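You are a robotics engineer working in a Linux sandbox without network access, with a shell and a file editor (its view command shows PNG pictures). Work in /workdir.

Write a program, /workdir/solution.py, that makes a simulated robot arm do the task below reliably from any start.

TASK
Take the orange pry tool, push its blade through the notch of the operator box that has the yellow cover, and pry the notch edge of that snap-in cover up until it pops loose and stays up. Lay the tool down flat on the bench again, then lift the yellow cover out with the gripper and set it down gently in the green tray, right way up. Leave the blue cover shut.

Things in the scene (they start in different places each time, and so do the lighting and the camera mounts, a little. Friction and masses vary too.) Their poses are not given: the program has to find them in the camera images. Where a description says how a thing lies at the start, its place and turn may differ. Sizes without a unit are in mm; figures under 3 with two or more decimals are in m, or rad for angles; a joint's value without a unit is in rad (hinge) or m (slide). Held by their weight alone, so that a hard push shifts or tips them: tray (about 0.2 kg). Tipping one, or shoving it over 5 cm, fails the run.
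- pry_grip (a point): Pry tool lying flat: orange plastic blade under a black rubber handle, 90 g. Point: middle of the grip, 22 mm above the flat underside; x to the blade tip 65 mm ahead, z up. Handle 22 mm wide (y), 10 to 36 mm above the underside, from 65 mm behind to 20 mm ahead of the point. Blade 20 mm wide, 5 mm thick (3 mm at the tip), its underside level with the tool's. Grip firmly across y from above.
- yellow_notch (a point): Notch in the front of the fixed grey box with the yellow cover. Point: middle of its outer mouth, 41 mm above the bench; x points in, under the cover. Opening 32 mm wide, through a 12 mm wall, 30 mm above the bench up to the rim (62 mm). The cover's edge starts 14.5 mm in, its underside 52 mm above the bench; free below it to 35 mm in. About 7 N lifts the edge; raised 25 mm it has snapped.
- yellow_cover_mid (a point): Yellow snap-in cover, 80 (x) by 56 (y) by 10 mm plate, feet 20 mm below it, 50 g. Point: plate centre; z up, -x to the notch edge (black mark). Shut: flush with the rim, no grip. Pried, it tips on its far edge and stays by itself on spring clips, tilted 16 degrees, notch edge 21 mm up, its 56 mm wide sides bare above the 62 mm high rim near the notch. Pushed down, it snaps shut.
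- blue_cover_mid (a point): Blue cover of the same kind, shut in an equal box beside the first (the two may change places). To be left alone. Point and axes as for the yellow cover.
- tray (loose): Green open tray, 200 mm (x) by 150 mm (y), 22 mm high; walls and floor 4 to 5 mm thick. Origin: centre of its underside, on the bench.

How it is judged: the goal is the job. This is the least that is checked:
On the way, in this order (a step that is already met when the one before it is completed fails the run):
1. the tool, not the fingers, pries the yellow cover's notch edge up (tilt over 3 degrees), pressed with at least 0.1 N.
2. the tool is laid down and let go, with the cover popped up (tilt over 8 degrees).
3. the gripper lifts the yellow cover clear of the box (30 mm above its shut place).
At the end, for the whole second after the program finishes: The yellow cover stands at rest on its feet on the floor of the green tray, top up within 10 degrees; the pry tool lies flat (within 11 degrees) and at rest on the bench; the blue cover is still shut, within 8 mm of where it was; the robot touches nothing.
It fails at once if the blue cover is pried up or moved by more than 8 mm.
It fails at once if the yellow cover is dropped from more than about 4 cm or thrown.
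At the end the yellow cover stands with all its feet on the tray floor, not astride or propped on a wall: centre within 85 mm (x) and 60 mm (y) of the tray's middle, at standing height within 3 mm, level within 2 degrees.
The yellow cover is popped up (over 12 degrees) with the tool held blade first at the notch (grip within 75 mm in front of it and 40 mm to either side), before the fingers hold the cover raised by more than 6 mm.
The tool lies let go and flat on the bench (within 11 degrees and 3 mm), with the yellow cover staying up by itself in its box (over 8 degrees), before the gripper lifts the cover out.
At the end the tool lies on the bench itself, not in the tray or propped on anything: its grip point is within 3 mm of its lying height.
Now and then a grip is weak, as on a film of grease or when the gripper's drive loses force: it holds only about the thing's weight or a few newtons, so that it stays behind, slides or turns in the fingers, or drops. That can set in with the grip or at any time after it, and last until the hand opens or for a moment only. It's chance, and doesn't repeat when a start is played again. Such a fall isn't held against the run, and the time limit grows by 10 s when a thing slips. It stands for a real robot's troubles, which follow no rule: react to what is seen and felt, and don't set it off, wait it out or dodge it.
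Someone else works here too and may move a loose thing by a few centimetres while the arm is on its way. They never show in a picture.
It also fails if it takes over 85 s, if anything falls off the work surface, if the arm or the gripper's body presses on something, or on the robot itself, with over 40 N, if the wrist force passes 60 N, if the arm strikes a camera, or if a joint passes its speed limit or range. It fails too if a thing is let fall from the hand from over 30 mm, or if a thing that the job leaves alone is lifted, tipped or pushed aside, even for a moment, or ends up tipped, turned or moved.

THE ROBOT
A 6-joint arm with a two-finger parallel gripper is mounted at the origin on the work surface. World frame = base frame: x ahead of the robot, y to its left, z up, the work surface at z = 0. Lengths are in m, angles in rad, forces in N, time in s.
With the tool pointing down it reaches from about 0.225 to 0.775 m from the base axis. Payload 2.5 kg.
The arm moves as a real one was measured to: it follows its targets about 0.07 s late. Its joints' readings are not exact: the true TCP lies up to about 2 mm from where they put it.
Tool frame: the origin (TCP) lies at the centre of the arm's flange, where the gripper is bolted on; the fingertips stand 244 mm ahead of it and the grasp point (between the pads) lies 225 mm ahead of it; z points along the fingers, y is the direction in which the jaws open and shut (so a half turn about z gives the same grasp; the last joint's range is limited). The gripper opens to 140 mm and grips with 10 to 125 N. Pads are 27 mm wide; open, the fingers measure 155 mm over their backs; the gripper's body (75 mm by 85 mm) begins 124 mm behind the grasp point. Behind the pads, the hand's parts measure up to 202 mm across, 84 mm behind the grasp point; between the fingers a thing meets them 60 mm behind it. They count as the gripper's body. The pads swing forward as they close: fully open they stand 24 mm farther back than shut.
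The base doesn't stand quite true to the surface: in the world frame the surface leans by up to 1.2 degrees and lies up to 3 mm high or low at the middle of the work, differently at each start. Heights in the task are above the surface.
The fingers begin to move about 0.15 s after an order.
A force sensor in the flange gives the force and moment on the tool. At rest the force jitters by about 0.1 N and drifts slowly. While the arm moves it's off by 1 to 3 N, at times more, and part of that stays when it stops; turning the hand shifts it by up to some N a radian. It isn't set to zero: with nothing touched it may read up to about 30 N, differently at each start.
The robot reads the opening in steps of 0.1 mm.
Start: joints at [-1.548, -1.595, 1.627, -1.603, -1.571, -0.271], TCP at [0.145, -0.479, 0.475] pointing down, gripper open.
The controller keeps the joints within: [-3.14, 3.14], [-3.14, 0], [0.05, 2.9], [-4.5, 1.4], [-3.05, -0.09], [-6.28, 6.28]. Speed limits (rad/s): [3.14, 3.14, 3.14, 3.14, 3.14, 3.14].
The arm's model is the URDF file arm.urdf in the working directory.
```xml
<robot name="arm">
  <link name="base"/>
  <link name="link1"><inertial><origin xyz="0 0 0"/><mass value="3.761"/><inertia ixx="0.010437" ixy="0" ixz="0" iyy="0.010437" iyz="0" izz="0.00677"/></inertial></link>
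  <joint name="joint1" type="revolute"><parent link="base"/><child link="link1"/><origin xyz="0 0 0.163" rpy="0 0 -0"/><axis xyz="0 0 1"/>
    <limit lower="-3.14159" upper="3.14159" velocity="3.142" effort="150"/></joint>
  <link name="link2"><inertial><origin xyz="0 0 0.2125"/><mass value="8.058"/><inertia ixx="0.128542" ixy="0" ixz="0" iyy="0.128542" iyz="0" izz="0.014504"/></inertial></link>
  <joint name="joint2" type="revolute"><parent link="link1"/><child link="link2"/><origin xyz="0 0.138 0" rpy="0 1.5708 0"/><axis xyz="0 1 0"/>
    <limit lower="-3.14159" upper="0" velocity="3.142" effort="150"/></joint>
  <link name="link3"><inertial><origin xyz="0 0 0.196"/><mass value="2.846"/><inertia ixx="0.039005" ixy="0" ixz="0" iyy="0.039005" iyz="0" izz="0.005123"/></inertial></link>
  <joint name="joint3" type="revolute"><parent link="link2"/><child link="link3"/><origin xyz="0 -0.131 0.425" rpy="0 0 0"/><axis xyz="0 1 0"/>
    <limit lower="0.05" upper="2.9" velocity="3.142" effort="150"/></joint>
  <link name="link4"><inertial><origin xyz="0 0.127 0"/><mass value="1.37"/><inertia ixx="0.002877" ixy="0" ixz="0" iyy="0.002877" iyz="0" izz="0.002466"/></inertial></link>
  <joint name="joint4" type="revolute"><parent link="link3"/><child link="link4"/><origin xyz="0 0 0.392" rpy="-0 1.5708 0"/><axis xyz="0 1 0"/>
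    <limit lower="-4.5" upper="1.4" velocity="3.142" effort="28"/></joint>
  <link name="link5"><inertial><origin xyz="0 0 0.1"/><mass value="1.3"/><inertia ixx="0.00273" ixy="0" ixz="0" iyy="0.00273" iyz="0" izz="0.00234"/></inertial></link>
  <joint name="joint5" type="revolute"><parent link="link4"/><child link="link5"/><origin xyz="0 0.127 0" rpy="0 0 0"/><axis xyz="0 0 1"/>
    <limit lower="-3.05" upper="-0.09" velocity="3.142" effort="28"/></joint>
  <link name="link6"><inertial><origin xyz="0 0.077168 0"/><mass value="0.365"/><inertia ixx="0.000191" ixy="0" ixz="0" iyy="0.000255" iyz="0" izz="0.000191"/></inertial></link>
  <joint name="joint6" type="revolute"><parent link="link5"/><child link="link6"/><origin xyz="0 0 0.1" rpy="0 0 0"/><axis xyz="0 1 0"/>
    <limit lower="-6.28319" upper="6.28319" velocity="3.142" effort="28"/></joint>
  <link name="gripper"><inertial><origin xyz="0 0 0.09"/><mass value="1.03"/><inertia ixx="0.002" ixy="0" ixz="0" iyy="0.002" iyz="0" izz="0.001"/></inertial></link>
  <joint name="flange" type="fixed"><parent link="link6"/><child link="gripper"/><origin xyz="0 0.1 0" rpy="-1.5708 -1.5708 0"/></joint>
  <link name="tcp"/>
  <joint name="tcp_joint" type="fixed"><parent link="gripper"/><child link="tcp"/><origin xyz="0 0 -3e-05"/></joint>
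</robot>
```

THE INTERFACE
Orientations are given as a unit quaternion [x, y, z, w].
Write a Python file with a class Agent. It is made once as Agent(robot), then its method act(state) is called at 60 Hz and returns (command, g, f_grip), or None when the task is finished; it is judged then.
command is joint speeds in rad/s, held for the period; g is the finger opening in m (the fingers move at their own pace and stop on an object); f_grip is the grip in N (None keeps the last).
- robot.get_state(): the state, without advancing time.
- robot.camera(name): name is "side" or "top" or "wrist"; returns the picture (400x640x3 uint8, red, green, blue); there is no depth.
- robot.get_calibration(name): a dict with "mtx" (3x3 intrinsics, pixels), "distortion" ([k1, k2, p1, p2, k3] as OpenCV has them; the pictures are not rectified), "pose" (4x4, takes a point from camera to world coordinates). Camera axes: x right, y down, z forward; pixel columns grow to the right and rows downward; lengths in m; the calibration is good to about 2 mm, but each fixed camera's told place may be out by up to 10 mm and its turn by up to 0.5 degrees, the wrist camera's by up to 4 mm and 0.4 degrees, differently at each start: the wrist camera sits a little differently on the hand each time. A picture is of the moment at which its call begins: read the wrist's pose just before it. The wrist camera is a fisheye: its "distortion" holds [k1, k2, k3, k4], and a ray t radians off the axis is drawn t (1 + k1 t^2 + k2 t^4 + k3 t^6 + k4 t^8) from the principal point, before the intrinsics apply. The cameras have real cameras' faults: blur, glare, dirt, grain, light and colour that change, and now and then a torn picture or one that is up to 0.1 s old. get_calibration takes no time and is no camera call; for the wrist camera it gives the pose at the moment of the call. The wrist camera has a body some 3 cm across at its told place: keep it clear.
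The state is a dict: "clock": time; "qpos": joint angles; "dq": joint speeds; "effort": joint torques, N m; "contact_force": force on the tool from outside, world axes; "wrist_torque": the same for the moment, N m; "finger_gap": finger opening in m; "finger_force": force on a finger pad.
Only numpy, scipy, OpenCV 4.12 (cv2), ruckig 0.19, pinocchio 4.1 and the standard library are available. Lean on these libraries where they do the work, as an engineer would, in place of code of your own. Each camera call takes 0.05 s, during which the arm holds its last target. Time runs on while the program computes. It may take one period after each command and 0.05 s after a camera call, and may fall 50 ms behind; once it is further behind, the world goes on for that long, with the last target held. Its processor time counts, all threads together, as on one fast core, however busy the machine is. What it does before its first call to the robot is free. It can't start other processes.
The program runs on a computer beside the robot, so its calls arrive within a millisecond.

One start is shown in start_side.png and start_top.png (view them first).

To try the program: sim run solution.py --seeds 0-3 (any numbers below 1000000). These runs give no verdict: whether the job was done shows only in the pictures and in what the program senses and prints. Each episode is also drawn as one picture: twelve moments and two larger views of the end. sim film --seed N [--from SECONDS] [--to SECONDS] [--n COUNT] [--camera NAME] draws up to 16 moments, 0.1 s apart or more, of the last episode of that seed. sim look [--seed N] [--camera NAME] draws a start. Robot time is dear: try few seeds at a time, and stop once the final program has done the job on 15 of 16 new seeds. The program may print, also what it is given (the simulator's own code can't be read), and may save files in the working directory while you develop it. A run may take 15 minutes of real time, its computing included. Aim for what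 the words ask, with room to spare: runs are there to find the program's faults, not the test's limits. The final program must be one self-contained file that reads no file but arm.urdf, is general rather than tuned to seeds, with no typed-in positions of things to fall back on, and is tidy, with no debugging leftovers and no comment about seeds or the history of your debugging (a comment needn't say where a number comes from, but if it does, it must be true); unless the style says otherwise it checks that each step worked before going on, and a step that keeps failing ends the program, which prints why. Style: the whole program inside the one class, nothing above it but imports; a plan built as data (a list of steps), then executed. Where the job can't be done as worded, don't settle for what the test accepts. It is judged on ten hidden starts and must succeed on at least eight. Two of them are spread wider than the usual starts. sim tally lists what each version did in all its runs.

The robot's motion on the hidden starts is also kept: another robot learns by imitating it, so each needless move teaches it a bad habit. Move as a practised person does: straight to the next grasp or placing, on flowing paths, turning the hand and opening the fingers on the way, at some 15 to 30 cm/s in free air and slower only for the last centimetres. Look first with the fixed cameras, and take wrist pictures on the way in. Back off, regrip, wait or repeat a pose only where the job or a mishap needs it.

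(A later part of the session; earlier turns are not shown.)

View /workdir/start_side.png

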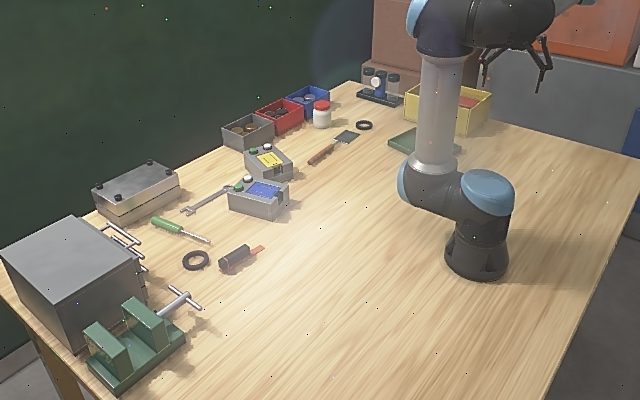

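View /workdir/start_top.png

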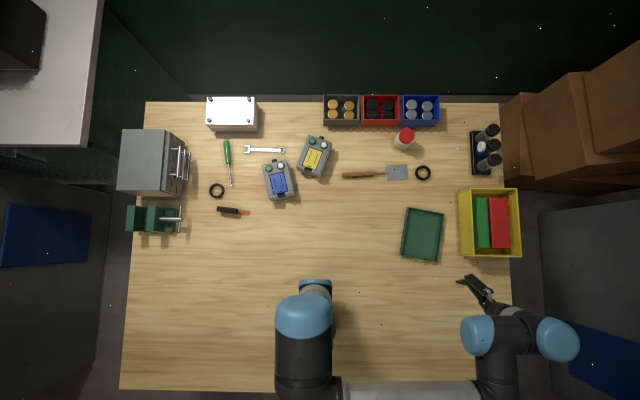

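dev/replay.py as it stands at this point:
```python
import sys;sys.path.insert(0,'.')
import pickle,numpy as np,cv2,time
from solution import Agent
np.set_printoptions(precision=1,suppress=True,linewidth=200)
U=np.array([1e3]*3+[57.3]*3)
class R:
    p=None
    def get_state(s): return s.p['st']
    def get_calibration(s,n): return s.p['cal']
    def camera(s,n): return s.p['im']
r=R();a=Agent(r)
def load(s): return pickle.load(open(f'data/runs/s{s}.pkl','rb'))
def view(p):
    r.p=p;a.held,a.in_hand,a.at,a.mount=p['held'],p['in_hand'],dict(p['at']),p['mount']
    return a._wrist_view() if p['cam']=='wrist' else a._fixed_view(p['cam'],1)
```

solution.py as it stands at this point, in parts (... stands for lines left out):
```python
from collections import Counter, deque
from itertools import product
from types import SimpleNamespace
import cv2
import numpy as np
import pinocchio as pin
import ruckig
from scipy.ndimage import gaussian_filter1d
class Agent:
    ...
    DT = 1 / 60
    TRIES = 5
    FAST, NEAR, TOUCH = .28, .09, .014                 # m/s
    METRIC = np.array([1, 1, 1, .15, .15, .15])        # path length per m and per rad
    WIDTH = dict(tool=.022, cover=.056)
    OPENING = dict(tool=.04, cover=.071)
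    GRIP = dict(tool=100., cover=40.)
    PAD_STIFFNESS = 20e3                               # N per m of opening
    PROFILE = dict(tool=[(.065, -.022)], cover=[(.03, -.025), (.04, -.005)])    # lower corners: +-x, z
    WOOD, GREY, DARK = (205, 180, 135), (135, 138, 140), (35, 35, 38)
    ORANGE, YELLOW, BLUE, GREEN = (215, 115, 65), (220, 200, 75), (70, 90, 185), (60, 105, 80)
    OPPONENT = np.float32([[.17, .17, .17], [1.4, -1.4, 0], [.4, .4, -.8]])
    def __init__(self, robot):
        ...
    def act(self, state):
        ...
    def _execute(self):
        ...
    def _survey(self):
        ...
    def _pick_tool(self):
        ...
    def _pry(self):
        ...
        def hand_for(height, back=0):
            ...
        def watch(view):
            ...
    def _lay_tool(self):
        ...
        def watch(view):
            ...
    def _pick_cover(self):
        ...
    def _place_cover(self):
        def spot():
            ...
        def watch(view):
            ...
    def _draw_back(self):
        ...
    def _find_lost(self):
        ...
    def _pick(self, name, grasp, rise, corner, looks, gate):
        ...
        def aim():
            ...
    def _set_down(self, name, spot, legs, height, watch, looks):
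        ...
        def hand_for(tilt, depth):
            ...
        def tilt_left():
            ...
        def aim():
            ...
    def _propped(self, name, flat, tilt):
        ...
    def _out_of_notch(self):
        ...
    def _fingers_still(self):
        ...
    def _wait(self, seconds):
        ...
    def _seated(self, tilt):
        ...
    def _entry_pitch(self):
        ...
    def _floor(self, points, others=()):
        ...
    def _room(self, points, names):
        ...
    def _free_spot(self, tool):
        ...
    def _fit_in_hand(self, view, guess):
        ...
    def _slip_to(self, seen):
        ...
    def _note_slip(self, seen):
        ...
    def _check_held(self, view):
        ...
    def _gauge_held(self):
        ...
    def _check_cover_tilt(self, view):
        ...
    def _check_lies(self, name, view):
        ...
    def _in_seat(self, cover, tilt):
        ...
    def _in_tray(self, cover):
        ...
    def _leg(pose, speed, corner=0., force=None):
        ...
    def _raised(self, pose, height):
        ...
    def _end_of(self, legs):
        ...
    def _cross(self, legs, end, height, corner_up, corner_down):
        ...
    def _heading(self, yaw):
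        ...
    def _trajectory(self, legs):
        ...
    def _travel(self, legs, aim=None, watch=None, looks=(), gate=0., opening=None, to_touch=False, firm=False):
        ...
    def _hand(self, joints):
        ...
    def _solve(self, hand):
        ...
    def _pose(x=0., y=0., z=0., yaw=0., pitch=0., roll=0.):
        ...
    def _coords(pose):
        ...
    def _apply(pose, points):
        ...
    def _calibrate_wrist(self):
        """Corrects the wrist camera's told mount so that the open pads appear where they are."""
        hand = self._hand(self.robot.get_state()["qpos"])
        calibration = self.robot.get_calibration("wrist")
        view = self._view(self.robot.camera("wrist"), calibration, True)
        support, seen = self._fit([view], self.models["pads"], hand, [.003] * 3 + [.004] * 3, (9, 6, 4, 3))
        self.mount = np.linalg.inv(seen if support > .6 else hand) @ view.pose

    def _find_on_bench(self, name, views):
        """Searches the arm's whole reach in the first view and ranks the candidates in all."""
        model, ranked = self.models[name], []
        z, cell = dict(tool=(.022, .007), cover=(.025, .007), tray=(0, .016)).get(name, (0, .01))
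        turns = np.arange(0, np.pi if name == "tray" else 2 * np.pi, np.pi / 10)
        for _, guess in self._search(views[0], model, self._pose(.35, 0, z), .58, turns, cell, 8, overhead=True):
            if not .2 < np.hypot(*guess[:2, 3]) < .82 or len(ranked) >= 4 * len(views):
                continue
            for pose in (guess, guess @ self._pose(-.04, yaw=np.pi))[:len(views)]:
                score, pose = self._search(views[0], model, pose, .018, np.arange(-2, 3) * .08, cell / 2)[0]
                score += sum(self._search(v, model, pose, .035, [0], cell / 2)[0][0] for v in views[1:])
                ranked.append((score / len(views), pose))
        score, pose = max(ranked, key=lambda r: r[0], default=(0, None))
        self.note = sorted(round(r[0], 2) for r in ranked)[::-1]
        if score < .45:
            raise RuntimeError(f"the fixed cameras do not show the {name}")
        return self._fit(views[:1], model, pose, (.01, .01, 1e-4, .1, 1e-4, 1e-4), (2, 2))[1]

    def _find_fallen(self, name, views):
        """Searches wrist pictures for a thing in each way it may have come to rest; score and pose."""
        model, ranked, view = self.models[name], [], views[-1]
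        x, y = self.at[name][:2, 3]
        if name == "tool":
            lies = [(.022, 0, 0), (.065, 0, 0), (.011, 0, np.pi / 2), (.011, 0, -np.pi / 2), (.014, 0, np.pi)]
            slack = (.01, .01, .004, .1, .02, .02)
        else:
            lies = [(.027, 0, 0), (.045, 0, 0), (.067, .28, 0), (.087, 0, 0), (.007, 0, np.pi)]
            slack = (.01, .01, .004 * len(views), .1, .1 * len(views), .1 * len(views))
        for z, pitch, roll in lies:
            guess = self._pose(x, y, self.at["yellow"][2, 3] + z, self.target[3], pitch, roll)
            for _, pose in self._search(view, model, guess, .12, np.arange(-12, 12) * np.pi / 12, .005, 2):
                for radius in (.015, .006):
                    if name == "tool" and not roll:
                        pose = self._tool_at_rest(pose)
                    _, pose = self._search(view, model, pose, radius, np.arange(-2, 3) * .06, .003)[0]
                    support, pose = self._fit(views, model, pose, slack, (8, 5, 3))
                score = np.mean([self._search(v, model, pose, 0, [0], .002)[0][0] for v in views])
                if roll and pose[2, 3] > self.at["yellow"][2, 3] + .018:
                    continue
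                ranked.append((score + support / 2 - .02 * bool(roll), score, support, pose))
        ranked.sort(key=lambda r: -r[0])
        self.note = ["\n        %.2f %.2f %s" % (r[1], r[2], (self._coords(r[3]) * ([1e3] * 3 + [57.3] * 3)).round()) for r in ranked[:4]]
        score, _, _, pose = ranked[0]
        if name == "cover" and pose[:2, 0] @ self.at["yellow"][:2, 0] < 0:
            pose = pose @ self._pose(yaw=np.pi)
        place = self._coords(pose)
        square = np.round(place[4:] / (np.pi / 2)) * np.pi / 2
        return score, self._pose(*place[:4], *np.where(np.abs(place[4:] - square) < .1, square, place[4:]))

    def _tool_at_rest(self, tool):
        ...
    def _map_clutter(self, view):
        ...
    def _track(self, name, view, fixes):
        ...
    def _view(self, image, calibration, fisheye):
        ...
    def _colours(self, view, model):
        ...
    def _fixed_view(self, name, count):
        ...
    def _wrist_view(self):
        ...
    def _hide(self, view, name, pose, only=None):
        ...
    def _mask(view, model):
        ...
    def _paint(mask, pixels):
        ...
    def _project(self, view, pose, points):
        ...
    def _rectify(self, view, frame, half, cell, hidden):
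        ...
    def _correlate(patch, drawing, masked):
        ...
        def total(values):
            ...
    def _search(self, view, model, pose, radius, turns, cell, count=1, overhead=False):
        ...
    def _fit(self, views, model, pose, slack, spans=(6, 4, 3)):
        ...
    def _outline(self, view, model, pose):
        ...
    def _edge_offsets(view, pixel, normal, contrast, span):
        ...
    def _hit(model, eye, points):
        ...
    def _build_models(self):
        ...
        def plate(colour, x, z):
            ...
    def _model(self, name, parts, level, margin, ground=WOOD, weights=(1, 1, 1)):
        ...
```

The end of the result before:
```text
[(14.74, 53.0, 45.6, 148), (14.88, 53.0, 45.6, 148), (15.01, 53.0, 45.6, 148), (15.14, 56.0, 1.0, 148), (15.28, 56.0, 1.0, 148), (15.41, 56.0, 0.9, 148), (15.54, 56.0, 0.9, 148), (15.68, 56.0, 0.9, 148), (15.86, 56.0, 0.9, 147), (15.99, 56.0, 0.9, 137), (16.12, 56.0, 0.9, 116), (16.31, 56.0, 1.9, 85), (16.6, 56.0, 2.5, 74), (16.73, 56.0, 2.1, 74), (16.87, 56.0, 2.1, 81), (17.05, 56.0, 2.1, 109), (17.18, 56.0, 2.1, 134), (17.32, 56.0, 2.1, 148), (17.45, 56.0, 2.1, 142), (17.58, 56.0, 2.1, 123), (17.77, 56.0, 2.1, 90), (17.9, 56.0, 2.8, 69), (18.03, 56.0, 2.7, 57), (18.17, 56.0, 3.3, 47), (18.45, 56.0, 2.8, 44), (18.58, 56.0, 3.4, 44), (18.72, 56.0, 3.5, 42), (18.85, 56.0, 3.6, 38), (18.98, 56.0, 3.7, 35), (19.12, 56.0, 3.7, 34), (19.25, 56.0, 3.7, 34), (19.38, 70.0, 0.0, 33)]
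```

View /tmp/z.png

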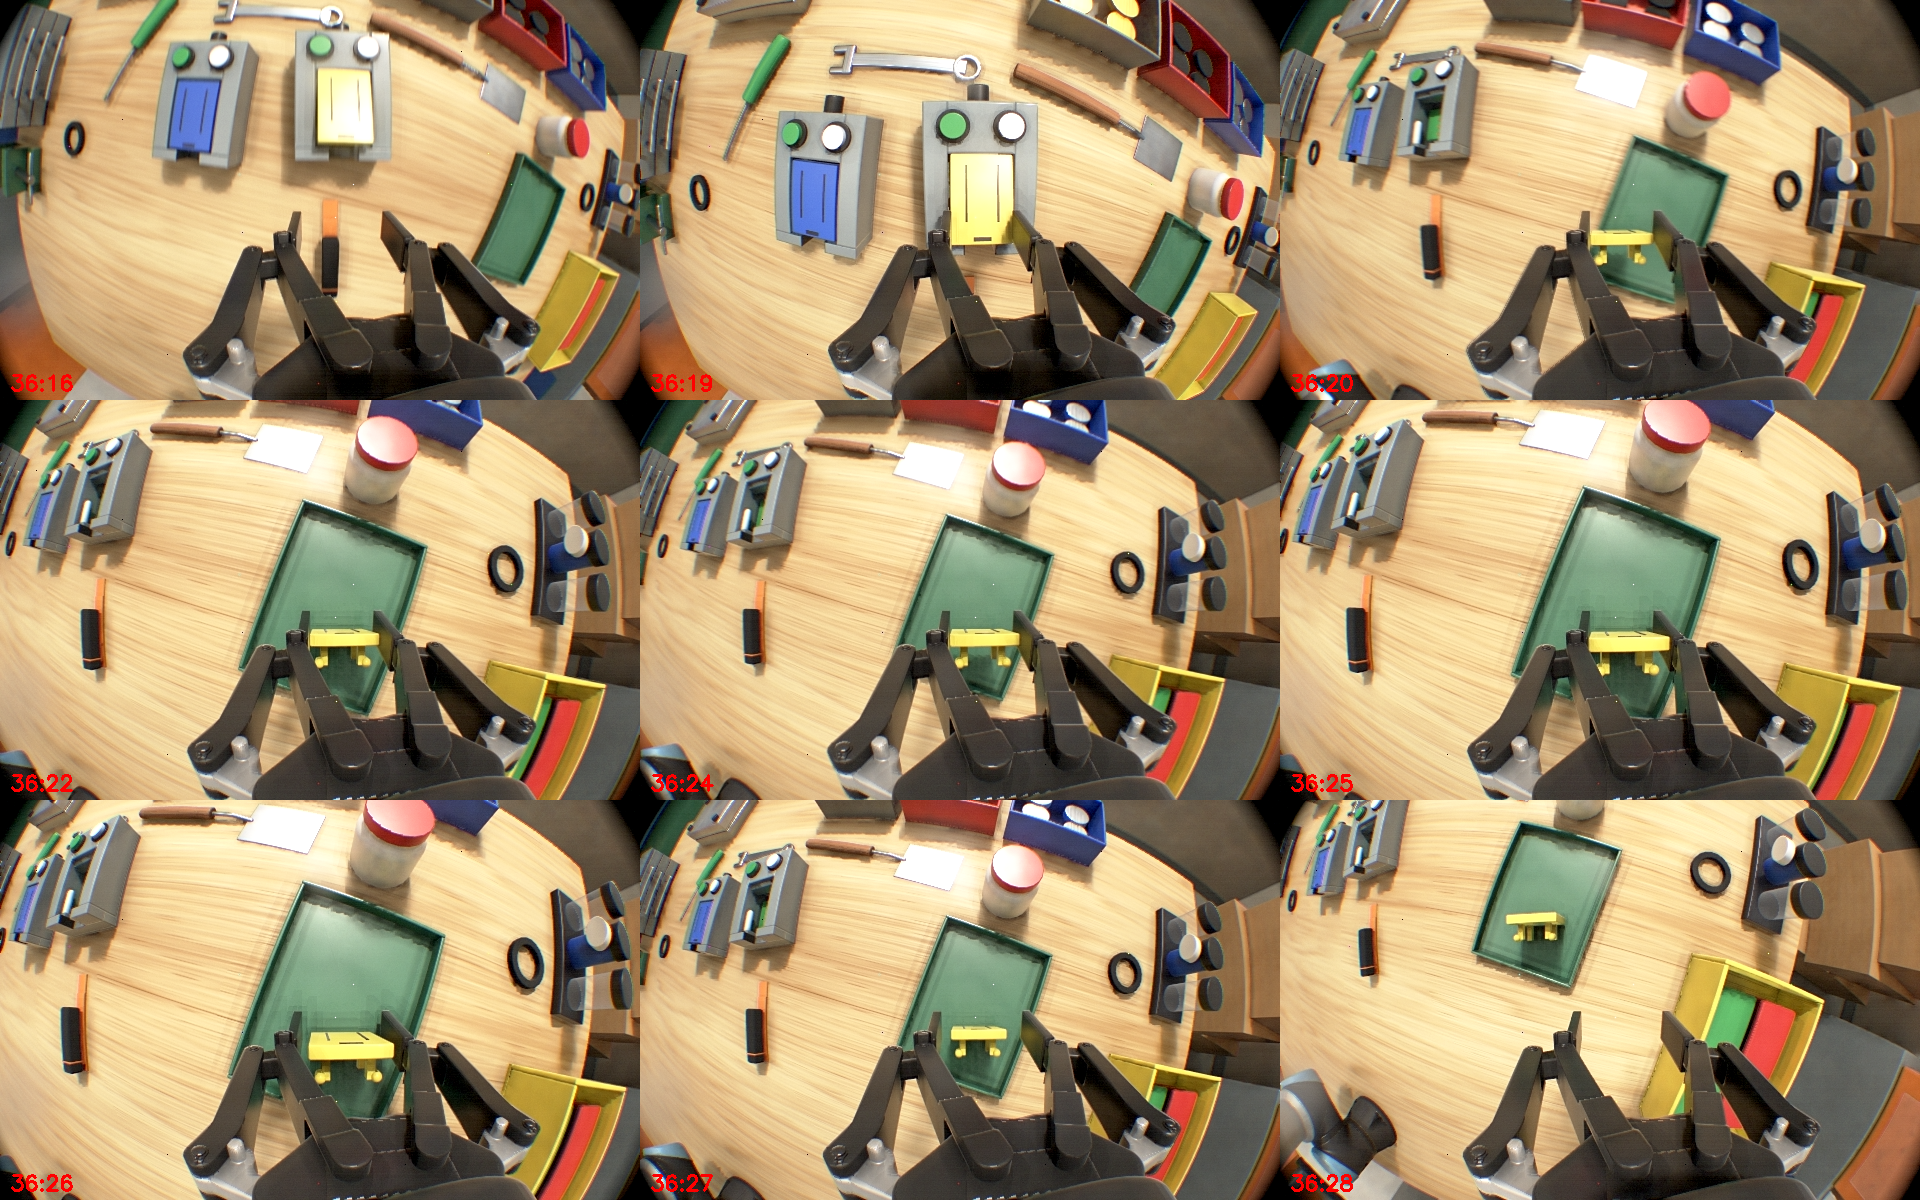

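```bash
cd /workdir && cat dev/t_fall.py; python3 - <<'E'
import sys;sys.path.insert(0,'dev')
from replay import *
C={'top':[],'side':[]}
for s in range(39):
    L,P=load(s)
    for n in C: C[n].append(a._coords(np.array([p for p in P if p['cam']==n][0]['cal']['pose'])))
for n in C: print(n,np.mean(C[n],0)*U,np.std(np.unwrap(C[n],axis=0),0)*U)
E
time sim look --seed 78 --camera side; grep -h -A4 _find_fallen data/runs/1*.txt | grep -e '->' | sed 's/.*-> //' | cut -c1-70 | sort | head -80
```

```text
from replay import *
I=[];name=sys.argv[1]
for s in sys.argv[2:]:
    L,P=load(s);Q=[p for p in P if p['step'].startswith('look') and p['cam']=='wrist']
    if not Q:continue
    p=Q[0];v=view(p);a.target=a._coords(v.hand);t=time.time();pose=a._find_fallen(name,[v])[1]
    print(s,'%.2fs'%(time.time()-t),a._coords(p['at'][name])*U,*a.note)
    o=p['im'][:,:,::-1].copy()
    if pose is not None:
        for q in a._outline(v,a.models[name],pose)[1]:o[int(q[1]+.5),int(q[0]+.5)]=(0,255,0)
    I.append(cv2.resize(o[40:340,170:490],None,fx=1.5,fy=1.5))
I+=[0*I[0]]*(-len(I)%4)
cv2.imwrite('/tmp/z.png',np.vstack([np.hstack(I[i:i+4]) for i in range(0,len(I),4)]))
top [ 313.8  -12.8 1209.3  -89.8   -0.1 -171.3] [18.7 15.9 10.5  1.   1.1  1.1]
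side [-274.   953.2  875.5 -141.7   -0.  -123.2] [18.1 12.4 17.7  0.8  1.1  0.8]
picture: /workdir/pics/look_174.png
0.35 [ 263.3 -636.3   11.9   90.1   -0.   180. ] | pic 30 z160 v0 488m
0.59 [ 302.2 -542.9  -28.8    7.    13.2  166.1] | pic 32 z160 v0 524m
0.61 [ 529.5 -360.3    5.2  -60.5  -19.8    6.4] | pic 28 z160 v0 600m
0.75 [ 231.1 -727.9   94.9   -0.     0.    26.7] | pic 34 z160 v0 552m
0.93 [ 433.4 -205.5   13.7   15.3   12.2  -14. ] | pic 30 z160 v0 793m
0.95 [  56.2 -738.4   11.5   91.3   -0.    -7. ] | pic 36 z160 v0 684m
1.01 [ 411.6 -192.3   66.5    2.4  -27.6  -10. ] | pic 29 z123 v0 512m
1.05 [483.7   0.8  25.9  20.3  -0.    9. ] | pic 19 z160 v0 661ms
1.08 [ 209.2 -731.6   92.7    0.2   -0.     0. ] | pic 33 z160 v0 592m
1.08 [ 653.4 -325.2   13.   -74.3    0.    90. ] | pic 17 z130 v1 736m
1.10 [ 432.  -206.8   14.4   18.1   -0.  -166.9] | pic 32 z160 v0 889m
1.11 [ 300.1 -696.7   89.3  101.9   19.8  -23.4] | pic 31 z160 v0 556m
1.12 [481.5 -18.5  71.1  20.9  -0.  -16. ] | pic 18 z148 v0 707ms
1.16 [ 607.6 -147.7   23.1    7.7   20.4  -20.6] | pic 18 z148 v0 889m
1.17 [ 383.2 -579.1   94.3    0.1   -0.     0. ] | pic 29 z160 v0 516m
1.19 [  99.7 -714.6   91.9   90.7   -0.     0. ] | pic 35 z160 v0 572m
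1.19 [ 431.2 -202.5   29.5   19.7   -0.     0. ] | pic 31 z160 v0 484m
1.20 [ 491.  -447.1   70.5  -11.6   19.1    0. ] | pic 27 z130 v1 560m
1.22 [ 595.4 -161.8   58.5   15.5   10.     0. ] | pic 22 z130 v1 575m
1.33 [379.6 106.   22.   16.1  -0.    0. ] | pic 21 z130 v1 770ms
1.34 [647.1 167.6  65.1  26.7   7.4  -9.6] | pic 19 z160 v0 727ms
1.35 [ 595.8 -159.5   63.9   10.    23.1   -6.5] | pic 34 z130 v1 616m
1.35 [ 595.9 -159.6   63.8   10.5   22.8    0. ] | pic 30 z130 v1 664m
1.35 [ 595.9 -159.8   63.8   11.    22.7    0. ] | pic 26 z130 v1 761m
1.36 [ 499.8 -222.4   67.6    5.9   23.7  -25.3] | pic 19 z160 v0 880m
1.40 [ 596.4 -159.4   67.1   10.8   32.   -30.4] | pic 19 z160 v0 693m
1.41 [ 496.3 -220.4   62.2    4.6   18.6  -25.4] | pic 18 z147 v0 900m
1.41 [ 597.4 -158.5   67.1   11.    26.1  -32.4] | pic 23 z160 v0 982m
1.44 [ 597.4 -158.2   67.3   10.    25.5  -32.2] | pic 31 z160 v0 780m
1.44 [ 597.4 -158.4   67.1   10.5   25.8  -32.1] | pic 27 z160 v0 601m
1.44 [645.3 170.4  62.5  25.7  -0.  -19.9] | pic 18 z148 v0 882ms
1.45 [ 597.4 -158.2   67.6    9.5   25.5  -31.8] | pic 35 z160 v0 1074
1.45 [559.8 -42.8  73.3 -12.4  16.6   0. ] | pic 30 z145 v0 806ms
None | pic 18 z148 v0 703ms
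None | pic 21 z124 v0 811ms
None | pic 22 z128 v1 859ms
None | pic 22 z190 v1 960ms
None | pic 23 z190 v1 1055ms
None | pic 26 z190 v1 996ms
None | pic 27 z190 v0 1051ms
None | pic 27 z190 v0 959ms
None | pic 28 z190 v0 1020ms
None | pic 28 z190 v0 1039ms
None | pic 32 z190 v0 619ms
None | pic 32 z190 v1 885ms
None | pic 33 z152 v1 948ms
None | pic 33 z190 v0 600ms
None | pic 33 z190 v0 735ms
None | pic 34 z190 v0 965ms
None | pic 34 z190 v1 604ms
None | pic 37 z190 v0 1019ms
None | pic 38 z190 v0 1015ms
None | pic 38 z190 v0 944ms
None | pic 38 z190 v1 810ms
None | pic 39 z190 v0 633ms
None | pic 40 z190 v0 680ms
None | pic 42 z190 v0 932ms
None | pic 43 z190 v0 588ms
None | pic 44 z190 v1 961ms
None | pic 45 z190 v0 658ms
None | pic 46 z190 v0 673ms
None | pic 50 z190 v1 678ms
[ 470.1 -287.5   30.7  113.4   -0.     9. ] | pic 18 z147 v0 1007ms
[ 496.3 -220.8   63.4    4.6   19.   -25.6] | pic 18 z147 v0 610ms
[ 498.3 -224.5   60.     7.6   19.2  -13.5] | pic 24 z140 v1 1003ms
[ 498.5 -225.6   59.8    7.8   19.8  -11.5] | pic 21 z143 v1 976ms
[ 499.1 -223.5   63.     5.9   24.   -14. ] | pic 27 z141 v1 1070ms
[ 499.2 -223.5   62.9    6.6   22.4  -11.7] | pic 30 z143 v1 983ms
[ 547.8 -149.3   89.9   -2.9   -9.2  -13.3] | pic 58 z157 v1 705ms
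[ 594.8 -160.8   61.5   13.1   20.1    0. ] | pic 21 z136 v1 962ms
[ 596.1 -156.4   53.2   12.4   24.3  -11.9] | pic 18 z148 v0 754ms
[ 660.  -307.4   11.9   59.2   -0.     0. ] | pic 18 z148 v0 823ms
[399.7 192.3  42.5  -2.5 -16.5   0. ] | pic 11 z159 v1 622ms
[434.1 180.3  40.6  -6.3 -17.6   0. ] | pic 11 z162 v1 710ms
[472.7   5.4  79.   30.   33.8   0. ] | pic 39 z190 v0 983ms
[475.3 -12.5  71.6  27.7  10.   -6.8] | pic 19 z190 v1 884ms
[486.3  14.9  75.8  33.6 -21.5  -7. ] | pic 52 z124 v0 934ms
[645.5 171.3  56.2  26.9   6.2 -20.4] | pic 18 z148 v0 1050ms
[647.9 167.7  66.7  28.6  10.    0. ] | pic 21 z139 v0 857ms
raised | pic 11 z147 v1 0ms

real	0m3.812s
user	0m0.037s
sys	0m0.009s
```

```bash
cd /workdir && for s in $(seq 39 119); do p=$(sim look --seed $s --camera side | sed 's/.*picture: //'); mv $p data/look/side_$s.png; done; for s in $(seq 0 38); do echo -n "$s "; grep -m1 "_find_on_bench tool" data/runs/s$s.txt | cut -c23-75; done
```

```text
0  tool 0.85 0.62 0.51 0.43 0.38 0.31 0.29 0.21 -> [ 42
1  tool 0.89 0.67 0.60 0.55 0.49 0.40 0.28 0.11 -> [481
2  tool 0.86 0.66 0.65 0.55 0.54 0.50 0.37 0.37 -> [ 38
3  tool 0.82 0.63 0.39 0.37 -> [428.5 381.8  22.  118.3
4  tool 0.87 0.65 0.58 0.54 0.53 0.44 0.36 0.35 -> [394
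5  tool 0.83 0.66 0.53 0.46 0.34 0.16 -> [371.8 206.3  
6  tool 0.90 0.89 0.71 0.70 0.45 0.42 -> [455.7 406.3  
7  tool 0.76 0.76 0.56 0.56 0.39 0.35 0.25 0.10 -> [454
8  tool 0.91 0.69 0.57 0.48 0.48 0.40 0.36 0.26 -> [413
9  tool 0.81 0.63 0.56 0.46 0.31 0.28 0.23 0.18 -> [ 52
10  tool 0.88 0.61 0.54 0.52 0.48 0.44 -> [471.8 251.7  
11  tool 0.88 0.87 0.66 0.66 0.49 0.41 0.41 0.30 -> [ 46
12  tool 0.86 0.60 0.42 0.40 0.39 0.38 0.27 0.27 -> [384
13  tool 0.82 0.81 0.72 0.70 0.53 0.44 0.37 0.37 -> [476
14  tool 0.74 0.61 0.50 0.41 0.34 0.34 0.17 0.11 -> [433
15  tool 0.83 0.51 0.48 0.48 0.46 0.46 0.41 0.13 -> [481
16  tool 0.87 0.66 0.45 0.44 0.42 0.41 0.40 0.15 -> [411
17  tool 0.91 0.90 0.69 0.69 0.60 0.59 0.59 0.41 -> [402
18  tool 0.84 0.66 0.48 0.43 0.35 0.33 -> [380.5 257.7  
19  tool 0.86 0.64 0.50 0.46 0.45 0.42 -> [449.  333.5  
20  tool 0.81 0.62 0.57 0.50 0.46 0.34 -> [ 384.9  242.7
21  tool 0.83 0.56 0.54 0.39 0.29 0.24 -> [398.3 435.   
22  tool 0.82 0.61 0.51 0.50 0.50 0.48 0.36 0.14 -> [ 43
23  tool 0.74 0.50 0.43 0.42 0.39 0.37 0.36 0.27 -> [458
24  tool 0.83 0.66 0.57 0.56 0.45 0.42 0.40 0.34 -> [555
25  tool 0.74 0.56 0.52 0.48 0.47 0.43 0.34 0.31 -> [439
26  tool 0.82 0.53 0.52 0.47 0.46 0.45 0.40 0.36 -> [493
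27  tool 0.78 0.78 0.64 0.64 0.51 0.37 0.33 0.30 -> [376
28  tool 0.81 0.71 0.50 0.49 0.43 0.42 0.30 0.28 -> [423
29  tool 0.83 0.67 0.49 0.49 0.48 0.44 0.32 0.23 -> [435
30  tool 0.85 0.85 0.68 0.67 0.53 0.45 0.42 0.34 -> [ 54
31  tool 0.90 0.70 0.55 0.54 0.50 0.40 0.40 0.22 -> [ 50
32  tool 0.88 0.85 0.67 0.66 0.60 0.58 0.36 0.17 -> [ 37
33  tool 0.86 0.85 0.61 0.59 0.45 0.40 0.38 0.32 -> [432
34  tool 0.80 0.79 0.64 0.64 0.50 0.48 0.41 0.36 -> [293
35  tool 0.89 0.65 0.60 0.42 0.40 0.35 0.35 0.10 -> [455
36  tool 0.83 0.82 0.63 0.62 0.50 0.46 0.40 0.33 -> [ 40
37  tool 0.62 0.58 0.58 0.58 0.42 0.40 0.39 0.32 -> [ 55
38  tool 0.65 0.53 0.48 0.45 0.43 0.43 0.41 0.27 -> [402
```

```bash
cd /workdir && cat > /tmp/e.py <<'E'
exec(open('dev/ed.py').read())
between('    def _find_on_bench(','    def _find_fallen','''    def _find_on_bench(self, name, views):
        """Searches the arm's whole reach in each view, and ranks the candidates by all the views."""
        model, ranked = self.models[name], []
        z, cell = dict(tool=(.022, .007), cover=(.025, .007), tray=(0, .016)).get(name, (0, .01))
        turns = np.arange(0, np.pi if name == "tray" else 2 * np.pi, np.pi / 10)
        for view in views:
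            guesses = self._search(view, model, self._pose(.35, 0, z), .58, turns, cell, 10, overhead=True)
            guesses = [pose for _, pose in guesses if .2 < np.hypot(*pose[:2, 3]) < .82][:4]
            if name == "tool":
                guesses += [pose @ self._pose(-.04, yaw=np.pi) for pose in guesses]
            for pose in guesses:
                score, pose = self._search(view, model, pose, .018, np.arange(-2, 3) * .08, cell / 2)[0]
                others = [self._search(v, model, pose, .035, [0], cell / 2)[0][0] for v in views if v is not view]
                ranked.append((np.mean([score, *others]), view, pose))
            if any(score > .75 for score, _, _ in ranked):
                break
        score, view, pose = max(ranked, key=lambda r: r[0], default=(0, None, None))
        self.note = sorted(round(float(r[0]), 2) for r in ranked)[::-1]
        self.ranked = ranked
        if score < .45:
            raise RuntimeError(f"the fixed cameras do not show the {name}")
        return self._fit([view], model, pose, (.01, .01, 1e-4, .1, 1e-4, 1e-4), (2, 2))[1]

''')
save()
E
python3 /tmp/e.py
cat > dev/t_bench.py <<'E'
from replay import *
import os
L,P=load(0);nom={}
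C={'top':[],'side':[]}
if not os.path.exists('/tmp/fixed.pkl'):
    D={}
    for s in range(39):
        L,P=load(s);D[s]={n:[p for p in P if p['cam']==n][0] for n in C}
    pickle.dump(D,open('/tmp/fixed.pkl','wb'))
D=pickle.load(open('/tmp/fixed.pkl','rb'))
for n in C:
    c=np.mean(np.unwrap([a._coords(np.array(D[s][n]['cal']['pose'])) for s in D],axis=0),0)
    nom[n]=dict(D[0][n]['cal'],pose=a._pose(*c),mtx=np.mean([D[s][n]['cal']['mtx'] for s in D],0))
def views(s):
    if s in D: return [a._view(D[s][n]['im'],D[s][n]['cal'],False) for n in C],[D[s][n]['im'] for n in C]
    ims=[cv2.resize(cv2.imread(f'data/look/{n}_{s}.png'),(640,400),interpolation=cv2.INTER_AREA)[:,:,::-1] for n in C]
    t,sd=[a._view(im,nom[n],False) for im,n in zip(ims,C)]
    y=a._find_on_bench('yellow',(t,));_,y2=a._search(sd,a.models['yellow'],y,.1,[0],.004)[0]
    sd.pose=a._pose(*(y-y2)[:3,3])@sd.pose
    return [t,sd],ims
if __name__=='__main__':
  I=[]
  for s in range(int(sys.argv[1]),int(sys.argv[2])):
    V,ims=views(s);t=time.process_time();p=a._find_on_bench('tool',V);t=time.process_time()-t
    best=max(r[0] for r in a.ranked)
    far=max([r[0] for r in a.ranked if np.linalg.norm((r[2]-p)[:2,3])>.08],default=0)
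    flip=max([r[0] for r in a.ranked if np.linalg.norm((r[2]-p)[:2,3])<.08 and r[2][:2,0]@p[:2,0]<0],default=0)
    if best<.75 or best-far<.15 or best-flip<.08:
        print(s,'%.2f far %.2f flip %.2f %.0fms'%(best,far,flip,t*1e3),a._coords(p)*U)
        T=[]
        for v,im in zip(V,ims):
            o=im[:,:,::-1].copy();q=a._project(v,p,np.array([[0,0,0],[.065,0,-.02]]));o=cv2.resize(o,None,fx=2,fy=2);cv2.circle(o,tuple((2*q[1]).astype(int)),3,(0,255,0),-1)
            T.append(cv2.getRectSubPix(o,(150,150),tuple(2*q[0])))
        o=np.hstack(T);cv2.putText(o,str(s),(3,15),0,.6,(255,0,0),2);I.append(o)
  I+=[0*I[0]]*(-len(I)%6)
  cv2.imwrite('/tmp/z.png',np.vstack([np.hstack(I[i:i+6]) for i in range(0,len(I),6)]))
E
python3 dev/t_bench.py 0 120
```

View /tmp/z.png

```text
14 0.74 far 0.56 flip 0.60 433ms [433.7 285.3  22.   93.5   0.    0. ]
25 0.74 far 0.53 flip 0.57 421ms [439.  222.3  22.   60.4   0.   -0. ]
37 0.62 far 0.59 flip 0.57 333ms [ 559.4 -463.    22.  -158.4    0.    -0. ]
38 0.65 far 0.48 flip 0.53 334ms [402.2 221.3  22.   77.4   0.   -0. ]
48 0.77 far 0.63 flip 0.59 228ms [368.1 345.4  22.  -43.   -0.   -0. ]
71 0.59 far 0.58 flip 0.44 524ms [ 454.  -352.7   22.     5.4   -0.     0. ]
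78 0.60 far 0.57 flip 0.56 533ms [ 649.4 -486.2   22.  -160.7    0.    -0. ]
79 0.71 far 0.58 flip 0.53 530ms [395.7 310.   22.   75.   -0.    0. ]
82 0.71 far 0.53 flip 0.58 544ms [ 450.1  292.4   22.  -136.8   -0.     0. ]
85 0.73 far 0.49 flip 0.61 353ms [515.5 368.   22.   74.4  -0.    0. ]
98 0.78 far 0.64 flip 0.62 228ms [568.  317.3  22.  -16.   -0.   -0. ]
103 0.76 far 0.64 flip 0.51 227ms [437.4 420.4  22.  -40.8   0.   -0. ]
```

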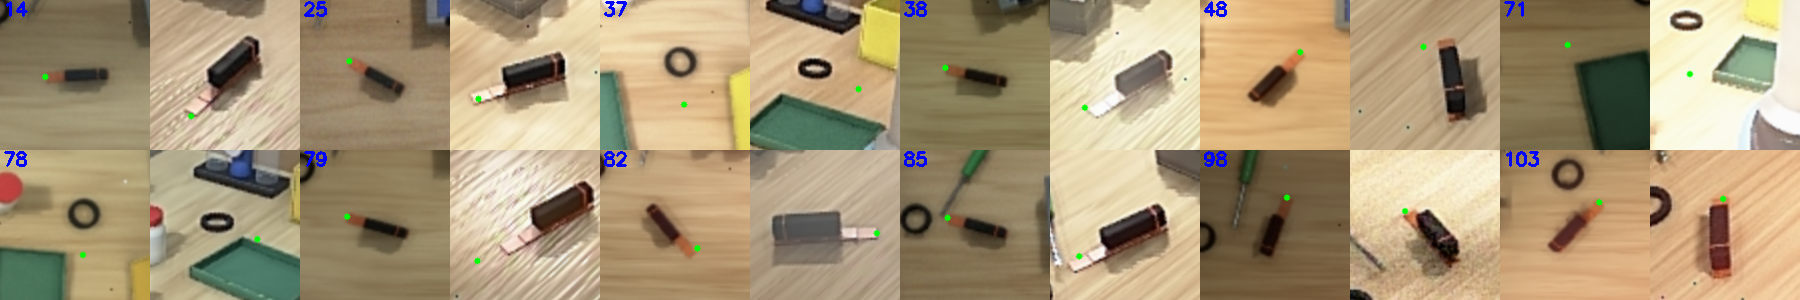

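```bash
cd /workdir && cat > /tmp/t.py <<'E'
import sys;sys.path.insert(0,'dev')
from t_bench import *
I=[]
for s in (37,71,78):
    V,ims=views(s);p=a._find_on_bench('tool',V)
    for r in sorted(a.ranked,key=lambda r:-r[0]): print(s,'%.2f'%r[0],int(r[1] is V[1]),a._coords(r[2])*U)
    for v in V:
        print([('%.2f'%sc,(a._coords(po)*U)[[0,1,3]].round().tolist()) for sc,po in a._search(v,a.models['tool'],a._pose(.35,0,.022),.58,np.arange(20)*np.pi/10,.007,14,overhead=True)])
    I.append(np.hstack([im[:,:,::-1] for im in ims]))
cv2.imwrite('/tmp/z.png',np.vstack(I))
E
python3 /tmp/t.py
```

View /tmp/z.png

```text
37 0.62 0 [ 561.5 -464.9   22.  -152.8    0.     0. ]
37 0.59 1 [459.7 350.9  22.   98.8  -0.    0. ]
37 0.58 0 [ 578.1 -501.1   22.  -153.2    0.     0. ]
37 0.57 0 [ 611.7 -480.7   22.    31.4   -0.     0. ]
37 0.57 0 [ 598.8 -452.9   22.    13.4   -0.     0. ]
37 0.54 1 [465.8 308.4  22.  -81.2   0.    0. ]
37 0.42 0 [ 369.9 -294.8   22.   117.2   -0.     0. ]
37 0.41 0 [ 546.  -322.6   22.     4.6   -0.     0. ]
37 0.38 0 [ 388.  -340.    22.   -76.6    0.     0. ]
37 0.33 1 [782.2   7.1  22.   62.8  -0.    0. ]
37 0.33 1 [ 758.9  -37.1   22.  -117.2    0.     0. ]
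37 0.32 1 [ 485.6  453.    22.  -116.8    0.     0. ]
37 0.28 1 [507.4 480.3  22.   44.8  -0.    0. ]
37 0.24 1 [ 264.5 -403.4   22.   -98.8    0.     0. ]
37 0.17 1 [ 266.4 -342.4   22.    81.2   -0.     0. ]
37 0.01 0 [ 498.5 -302.    22.   170.8   -0.     0. ]
[('0.61', [560.0, -462.0, -162.0]), ('0.58', [891.0, -231.0, -144.0]), ('0.58', [854.0, -161.0, -90.0]), ('0.57', [581.0, -507.0, -144.0]), ('0.56', [869.0, -497.0, 180.0]), ('0.56', [396.0, -345.0, -72.0]), ('0.56', [854.0, -351.0, 90.0]), ('0.56', [641.0, -690.0, -108.0]), ('0.55', [765.0, -422.0, 72.0]), ('0.55', [553.0, -322.0, 0.0]), ('0.54', [390.0, -219.0, 72.0]), ('0.54', [758.0, 15.0, -72.0]), ('0.54', [528.0, -208.0, 108.0]), ('0.54', [727.0, -653.0, 72.0])]
[('0.74', [455.0, 357.0, 108.0]), ('0.59', [252.0, -394.0, -108.0]), ('0.58', [472.0, 440.0, -126.0]), ('0.58', [789.0, 12.0, 72.0]), ('0.57', [970.0, -343.0, -72.0]), ('0.57', [992.0, -138.0, -162.0]), ('0.56', [1043.0, -120.0, 36.0]), ('0.56', [562.0, -469.0, -144.0]), ('0.56', [1060.0, -168.0, 36.0]), ('0.55', [869.0, -448.0, 180.0]), ('0.55', [558.0, -323.0, 18.0]), ('0.55', [401.0, -359.0, -72.0]), ('0.55', [561.0, -56.0, 180.0]), ('0.55', [464.0, 626.0, -72.0])]
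71 0.59 1 [ 450.7 -351.7   22.     8.8   -0.     0. ]
71 0.58 0 [447.2 369.3  22.   27.2  -0.    0. ]
71 0.48 0 [ 406.   347.7   22.  -152.8    0.     0. ]
71 0.46 1 [ 479.  -463.4   22.    -9.2    0.     0. ]
71 0.44 1 [ 408.2 -357.8   22.  -171.2    0.     0. ]
71 0.43 1 [ 480.9 -143.8   22.   126.    -0.     0. ]
71 0.42 1 [ 488.  -153.5   22.   -54.     0.     0. ]
71 0.42 0 [784.6  57.1  22.  -94.6   0.    0. ]
71 0.41 0 [598.2 -61.4  22.  -27.2   0.    0. ]
71 0.39 0 [553.9 -38.1  22.  152.8  -0.    0. ]
71 0.38 0 [784.5 100.   22.   90.   -0.    0. ]
71 0.38 0 [ 489.7 -439.8   22.    80.8   -0.     0. ]
71 0.38 0 [ 486.4 -489.2   22.   -85.4    0.     0. ]
71 0.27 1 [ 441.6 -466.1   22.  -175.4    0.     0. ]
71 0.26 1 [ 681.8 -335.9   22.   -67.4    0.     0. ]
71 0.20 1 [ 636.7 -273.6   22.   112.6   -0.     0. ]
[('0.67', [450.0, 371.0, 18.0]), ('0.61', [893.0, -246.0, -144.0]), ('0.60', [792.0, 56.0, -90.0]), ('0.60', [603.0, -60.0, -18.0]), ('0.57', [161.0, 41.0, 108.0]), ('0.57', [483.0, -497.0, -90.0]), ('0.57', [876.0, -511.0, 180.0]), ('0.57', [717.0, -388.0, 54.0]), ('0.57', [947.0, -249.0, -54.0]), ('0.57', [854.0, -175.0, -90.0]), ('0.57', [861.0, -372.0, 90.0]), ('0.56', [862.0, -441.0, 180.0]), ('0.56', [299.0, -407.0, -162.0]), ('0.56', [469.0, -378.0, 0.0])]
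[('0.54', [471.0, -130.0, 126.0]), ('0.52', [662.0, -325.0, -72.0]), ('0.51', [969.0, -138.0, 108.0]), ('0.51', [490.0, -483.0, 0.0]), ('0.51', [1084.0, -177.0, 36.0]), ('0.51', [438.0, -340.0, 18.0]), ('0.50', [740.0, -88.0, 108.0]), ('0.50', [144.0, -134.0, 108.0]), ('0.49', [716.0, 9.0, -72.0]), ('0.49', [402.0, 613.0, -162.0]), ('0.48', [248.0, -392.0, -126.0]), ('0.48', [899.0, 396.0, 162.0]), ('0.48', [24.0, -261.0, -162.0]), ('0.47', [785.0, 160.0, 72.0])]
78 0.60 0 [ 647.1 -492.1   22.  -157.4    0.     0. ]
78 0.57 1 [404.1 428.4  22.  130.6  -0.    0. ]
78 0.57 1 [402.  429.3  22.  126.   -0.    0. ]
78 0.56 0 [ 536.8 -308.    22.   152.8   -0.     0. ]
78 0.56 0 [ 681.9 -481.1   22.    13.4   -0.     0. ]
78 0.55 1 [427.9 400.9  22.  -49.4   0.    0. ]
78 0.54 1 [427.9 399.   22.  -49.4   0.    0. ]
78 0.53 0 [ 582.  -326.1   22.   -13.4    0.     0. ]
78 0.48 0 [ 417.5 -308.    22.   180.    -0.     0. ]
78 0.46 0 [ 462.1 -299.6   22.     9.2   -0.     0. ]
78 0.42 0 [ 722.2 -393.2   22.    44.8   -0.     0. ]
78 0.36 1 [ -16.4 -490.4   22.   -72.     0.     0. ]
78 0.36 1 [ 248.3 -385.3   22.   -98.8    0.     0. ]
78 0.34 1 [ -13.4 -411.9   22.    98.8   -0.     0. ]
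78 0.24 1 [ 283.3 -351.6   22.    62.8   -0.     0. ]
78 0.10 0 [ 713.7 -415.8   22.  -135.2    0.     0. ]
[('0.59', [876.0, -182.0, -90.0]), ('0.58', [967.0, -253.0, -54.0]), ('0.57', [913.0, -249.0, -144.0]), ('0.57', [717.0, -388.0, 54.0]), ('0.57', [876.0, -372.0, 90.0]), ('0.56', [644.0, -494.0, -162.0]), ('0.55', [587.0, -335.0, -18.0]), ('0.55', [822.0, 68.0, -108.0]), ('0.54', [414.0, -315.0, 180.0]), ('0.54', [729.0, -76.0, 108.0]), ('0.54', [981.0, -105.0, 126.0]), ('0.54', [574.0, -441.0, 0.0]), ('0.54', [883.0, -448.0, 180.0]), ('0.53', [992.0, -388.0, 108.0])]
[('0.79', [390.0, 434.0, 126.0]), ('0.61', [-5.0, -468.0, -72.0]), ('0.54', [428.0, 394.0, -54.0]), ('0.54', [1001.0, -133.0, 126.0]), ('0.54', [899.0, -190.0, -162.0]), ('0.53', [263.0, -405.0, -108.0]), ('0.53', [1011.0, -219.0, -72.0]), ('0.53', [854.0, -161.0, -90.0]), ('0.53', [844.0, -429.0, -162.0]), ('0.52', [749.0, -91.0, 0.0]), ('0.51', [340.0, 503.0, -54.0]), ('0.50', [-27.0, 175.0, 90.0]), ('0.50', [586.0, -431.0, 18.0]), ('0.50', [970.0, -343.0, -72.0])]
```

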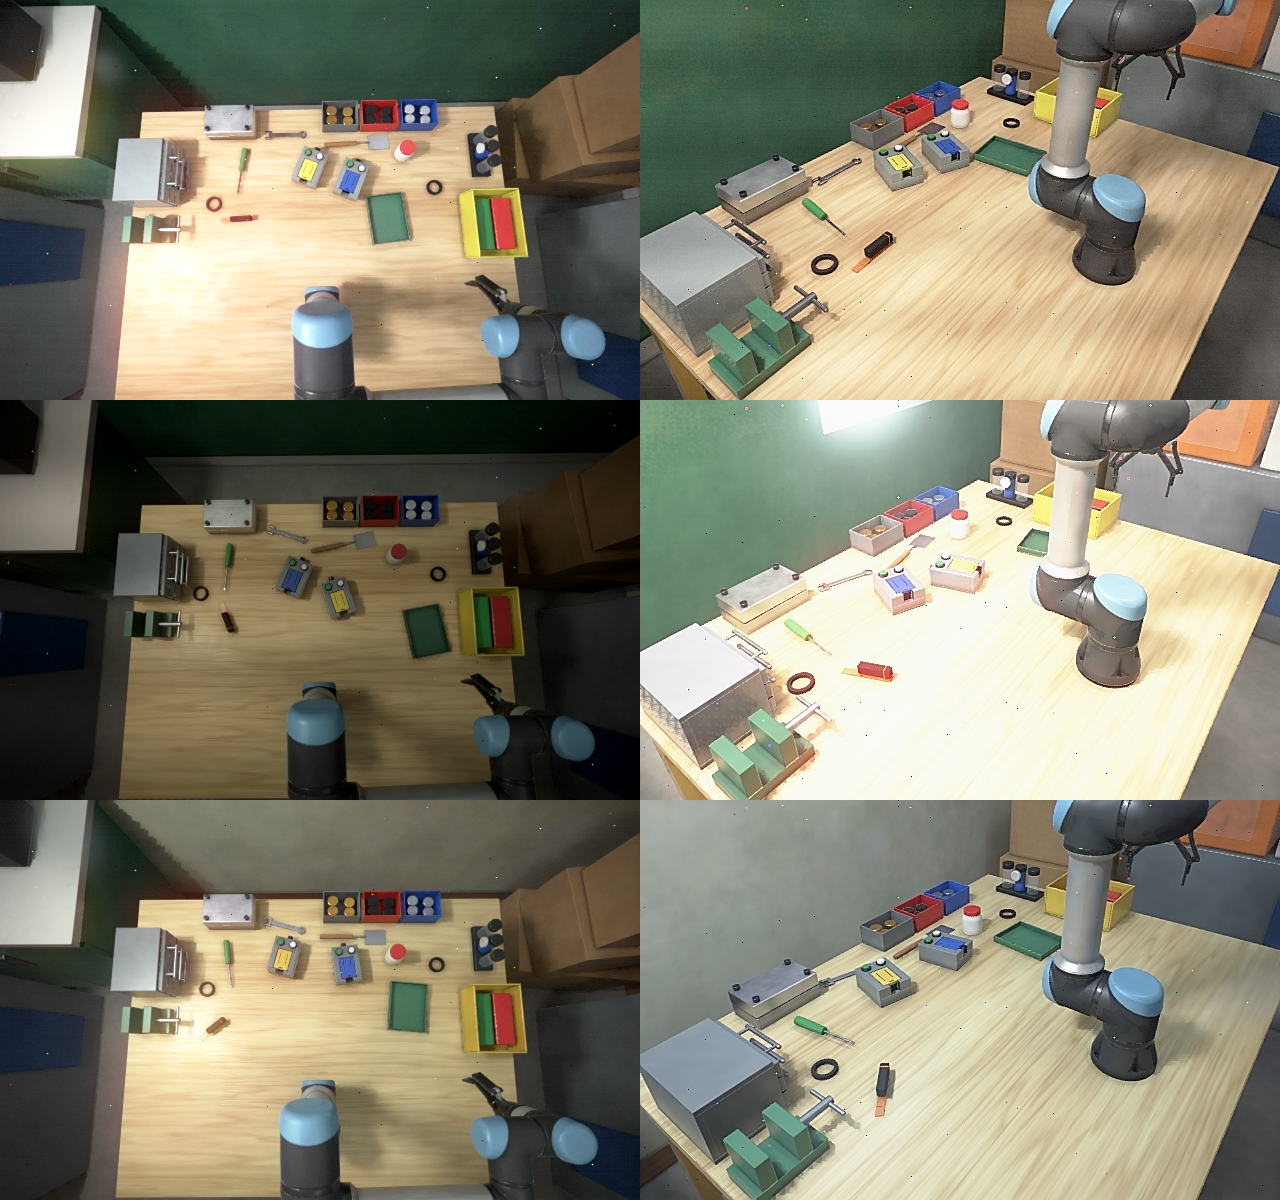

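```bash
cd /workdir && cat > /tmp/t.py <<'E'
import sys;sys.path.insert(0,'dev')
from t_bench import *
VV={s:views(s)[0] for s in range(120)}
if not os.path.exists('/tmp/gt.pkl'):
    G={s:a._find_on_bench('tool',VV[s]) for s in VV}
    G[37]=a._pose(.4597,.351,.022,np.radians(98.8));G[71]=a._pose(.447,.369,.022,np.radians(27));G[78]=a._pose(.404,.428,.022,np.radians(130))
    pickle.dump(G,open('/tmp/gt.pkl','wb'))
G=pickle.load(open('/tmp/gt.pkl','rb'))
w=eval(sys.argv[1]);a.models['tool'].weights=np.float32(w);R=[]
for s in VV:
    a._find_on_bench('tool',VV[s]);p=G[s]
    near=lambda r:np.linalg.norm((r[2]-p)[:2,3])<.08
    best=max([r[0] for r in a.ranked if near(r) and r[2][:2,0]@p[:2,0]>.9],default=0)
    far=max([r[0] for r in a.ranked if not near(r)],default=0)
    flip=max([r[0] for r in a.ranked if near(r) and r[2][:2,0]@p[:2,0]<0],default=0)
    R.append((s,best,best-far,best-flip,far))
R=np.array(R);print(w,'maxfar %.2f'%R[:,4].max())
for k,n in ((1,'best'),(2,'far'),(3,'flip')): print('  ',n,[(int(r[0]),round(float(r[k]),2)) for r in R[R[:,k].argsort()[:7]]])
E
nproc; python3 /tmp/t.py "(1,1,1)"; for w in "(1,.6,.6)" "(1,.4,.4)" "(1,.25,.25)" "(1,.5,0)" "(1,.5,.25)"; do python3 /tmp/t.py "$w" & done; wait
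```

```text
4
(1, 1, 1) maxfar 0.66
   best [(78, 0.57), (71, 0.58), (37, 0.59), (38, 0.65), (82, 0.71), (79, 0.71), (85, 0.73)]
   far [(78, -0.02), (37, -0.02), (71, -0.01), (103, 0.12), (79, 0.14), (98, 0.14), (48, 0.14)]
   flip [(78, 0.03), (37, 0.05), (42, 0.1), (75, 0.1), (71, 0.1), (96, 0.1), (13, 0.1)]
(1, 0.5, 0) maxfar 0.71
   best [(71, 0.67), (78, 0.73), (37, 0.77), (38, 0.78), (48, 0.79), (82, 0.79), (97, 0.8)]
   far [(71, 0.02), (37, 0.06), (78, 0.07), (48, 0.09), (82, 0.1), (29, 0.12), (21, 0.15)]
   flip [(78, 0.01), (13, 0.03), (28, 0.05), (91, 0.05), (71, 0.05), (56, 0.06), (96, 0.06)]
(1, 0.25, 0.25) maxfar 0.80
   best [(78, 0.77), (48, 0.77), (52, 0.8), (71, 0.8), (88, 0.81), (29, 0.81), (15, 0.81)]
   far [(78, 0.03), (48, 0.04), (29, 0.05), (0, 0.05), (21, 0.08), (82, 0.08), (71, 0.08)]
   flip [(78, -0.01), (13, 0.0), (91, 0.01), (5, 0.01), (88, 0.02), (52, 0.02), (6, 0.02)]
(1, 0.4, 0.4) maxfar 0.74
   best [(71, 0.71), (78, 0.74), (38, 0.79), (48, 0.79), (88, 0.8), (37, 0.81), (9, 0.81)]
   far [(71, 0.03), (78, 0.06), (48, 0.08), (37, 0.09), (82, 0.1), (29, 0.11), (21, 0.12)]
   flip [(78, 0.0), (13, 0.02), (28, 0.03), (91, 0.04), (96, 0.04), (37, 0.04), (5, 0.04)]
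(1, 0.5, 0.25) maxfar 0.71
   best [(71, 0.67), (78, 0.72), (37, 0.77), (38, 0.77), (48, 0.78), (82, 0.79), (79, 0.8)]
   far [(71, -0.01), (78, 0.06), (37, 0.07), (48, 0.09), (82, 0.1), (29, 0.13), (21, 0.16)]
   flip [(78, 0.01), (13, 0.04), (28, 0.04), (91, 0.05), (71, 0.06), (96, 0.06), (56, 0.06)]
(1, 0.6, 0.6) maxfar 0.68
   best [(71, 0.62), (78, 0.66), (37, 0.7), (38, 0.73), (82, 0.76), (79, 0.76), (85, 0.78)]
   far [(71, -0.03), (37, 0.03), (78, 0.03), (82, 0.1), (48, 0.1), (98, 0.15), (25, 0.16)]
   flip [(78, 0.01), (37, 0.04), (28, 0.05), (42, 0.05), (13, 0.06), (75, 0.06), (96, 0.07)]
```

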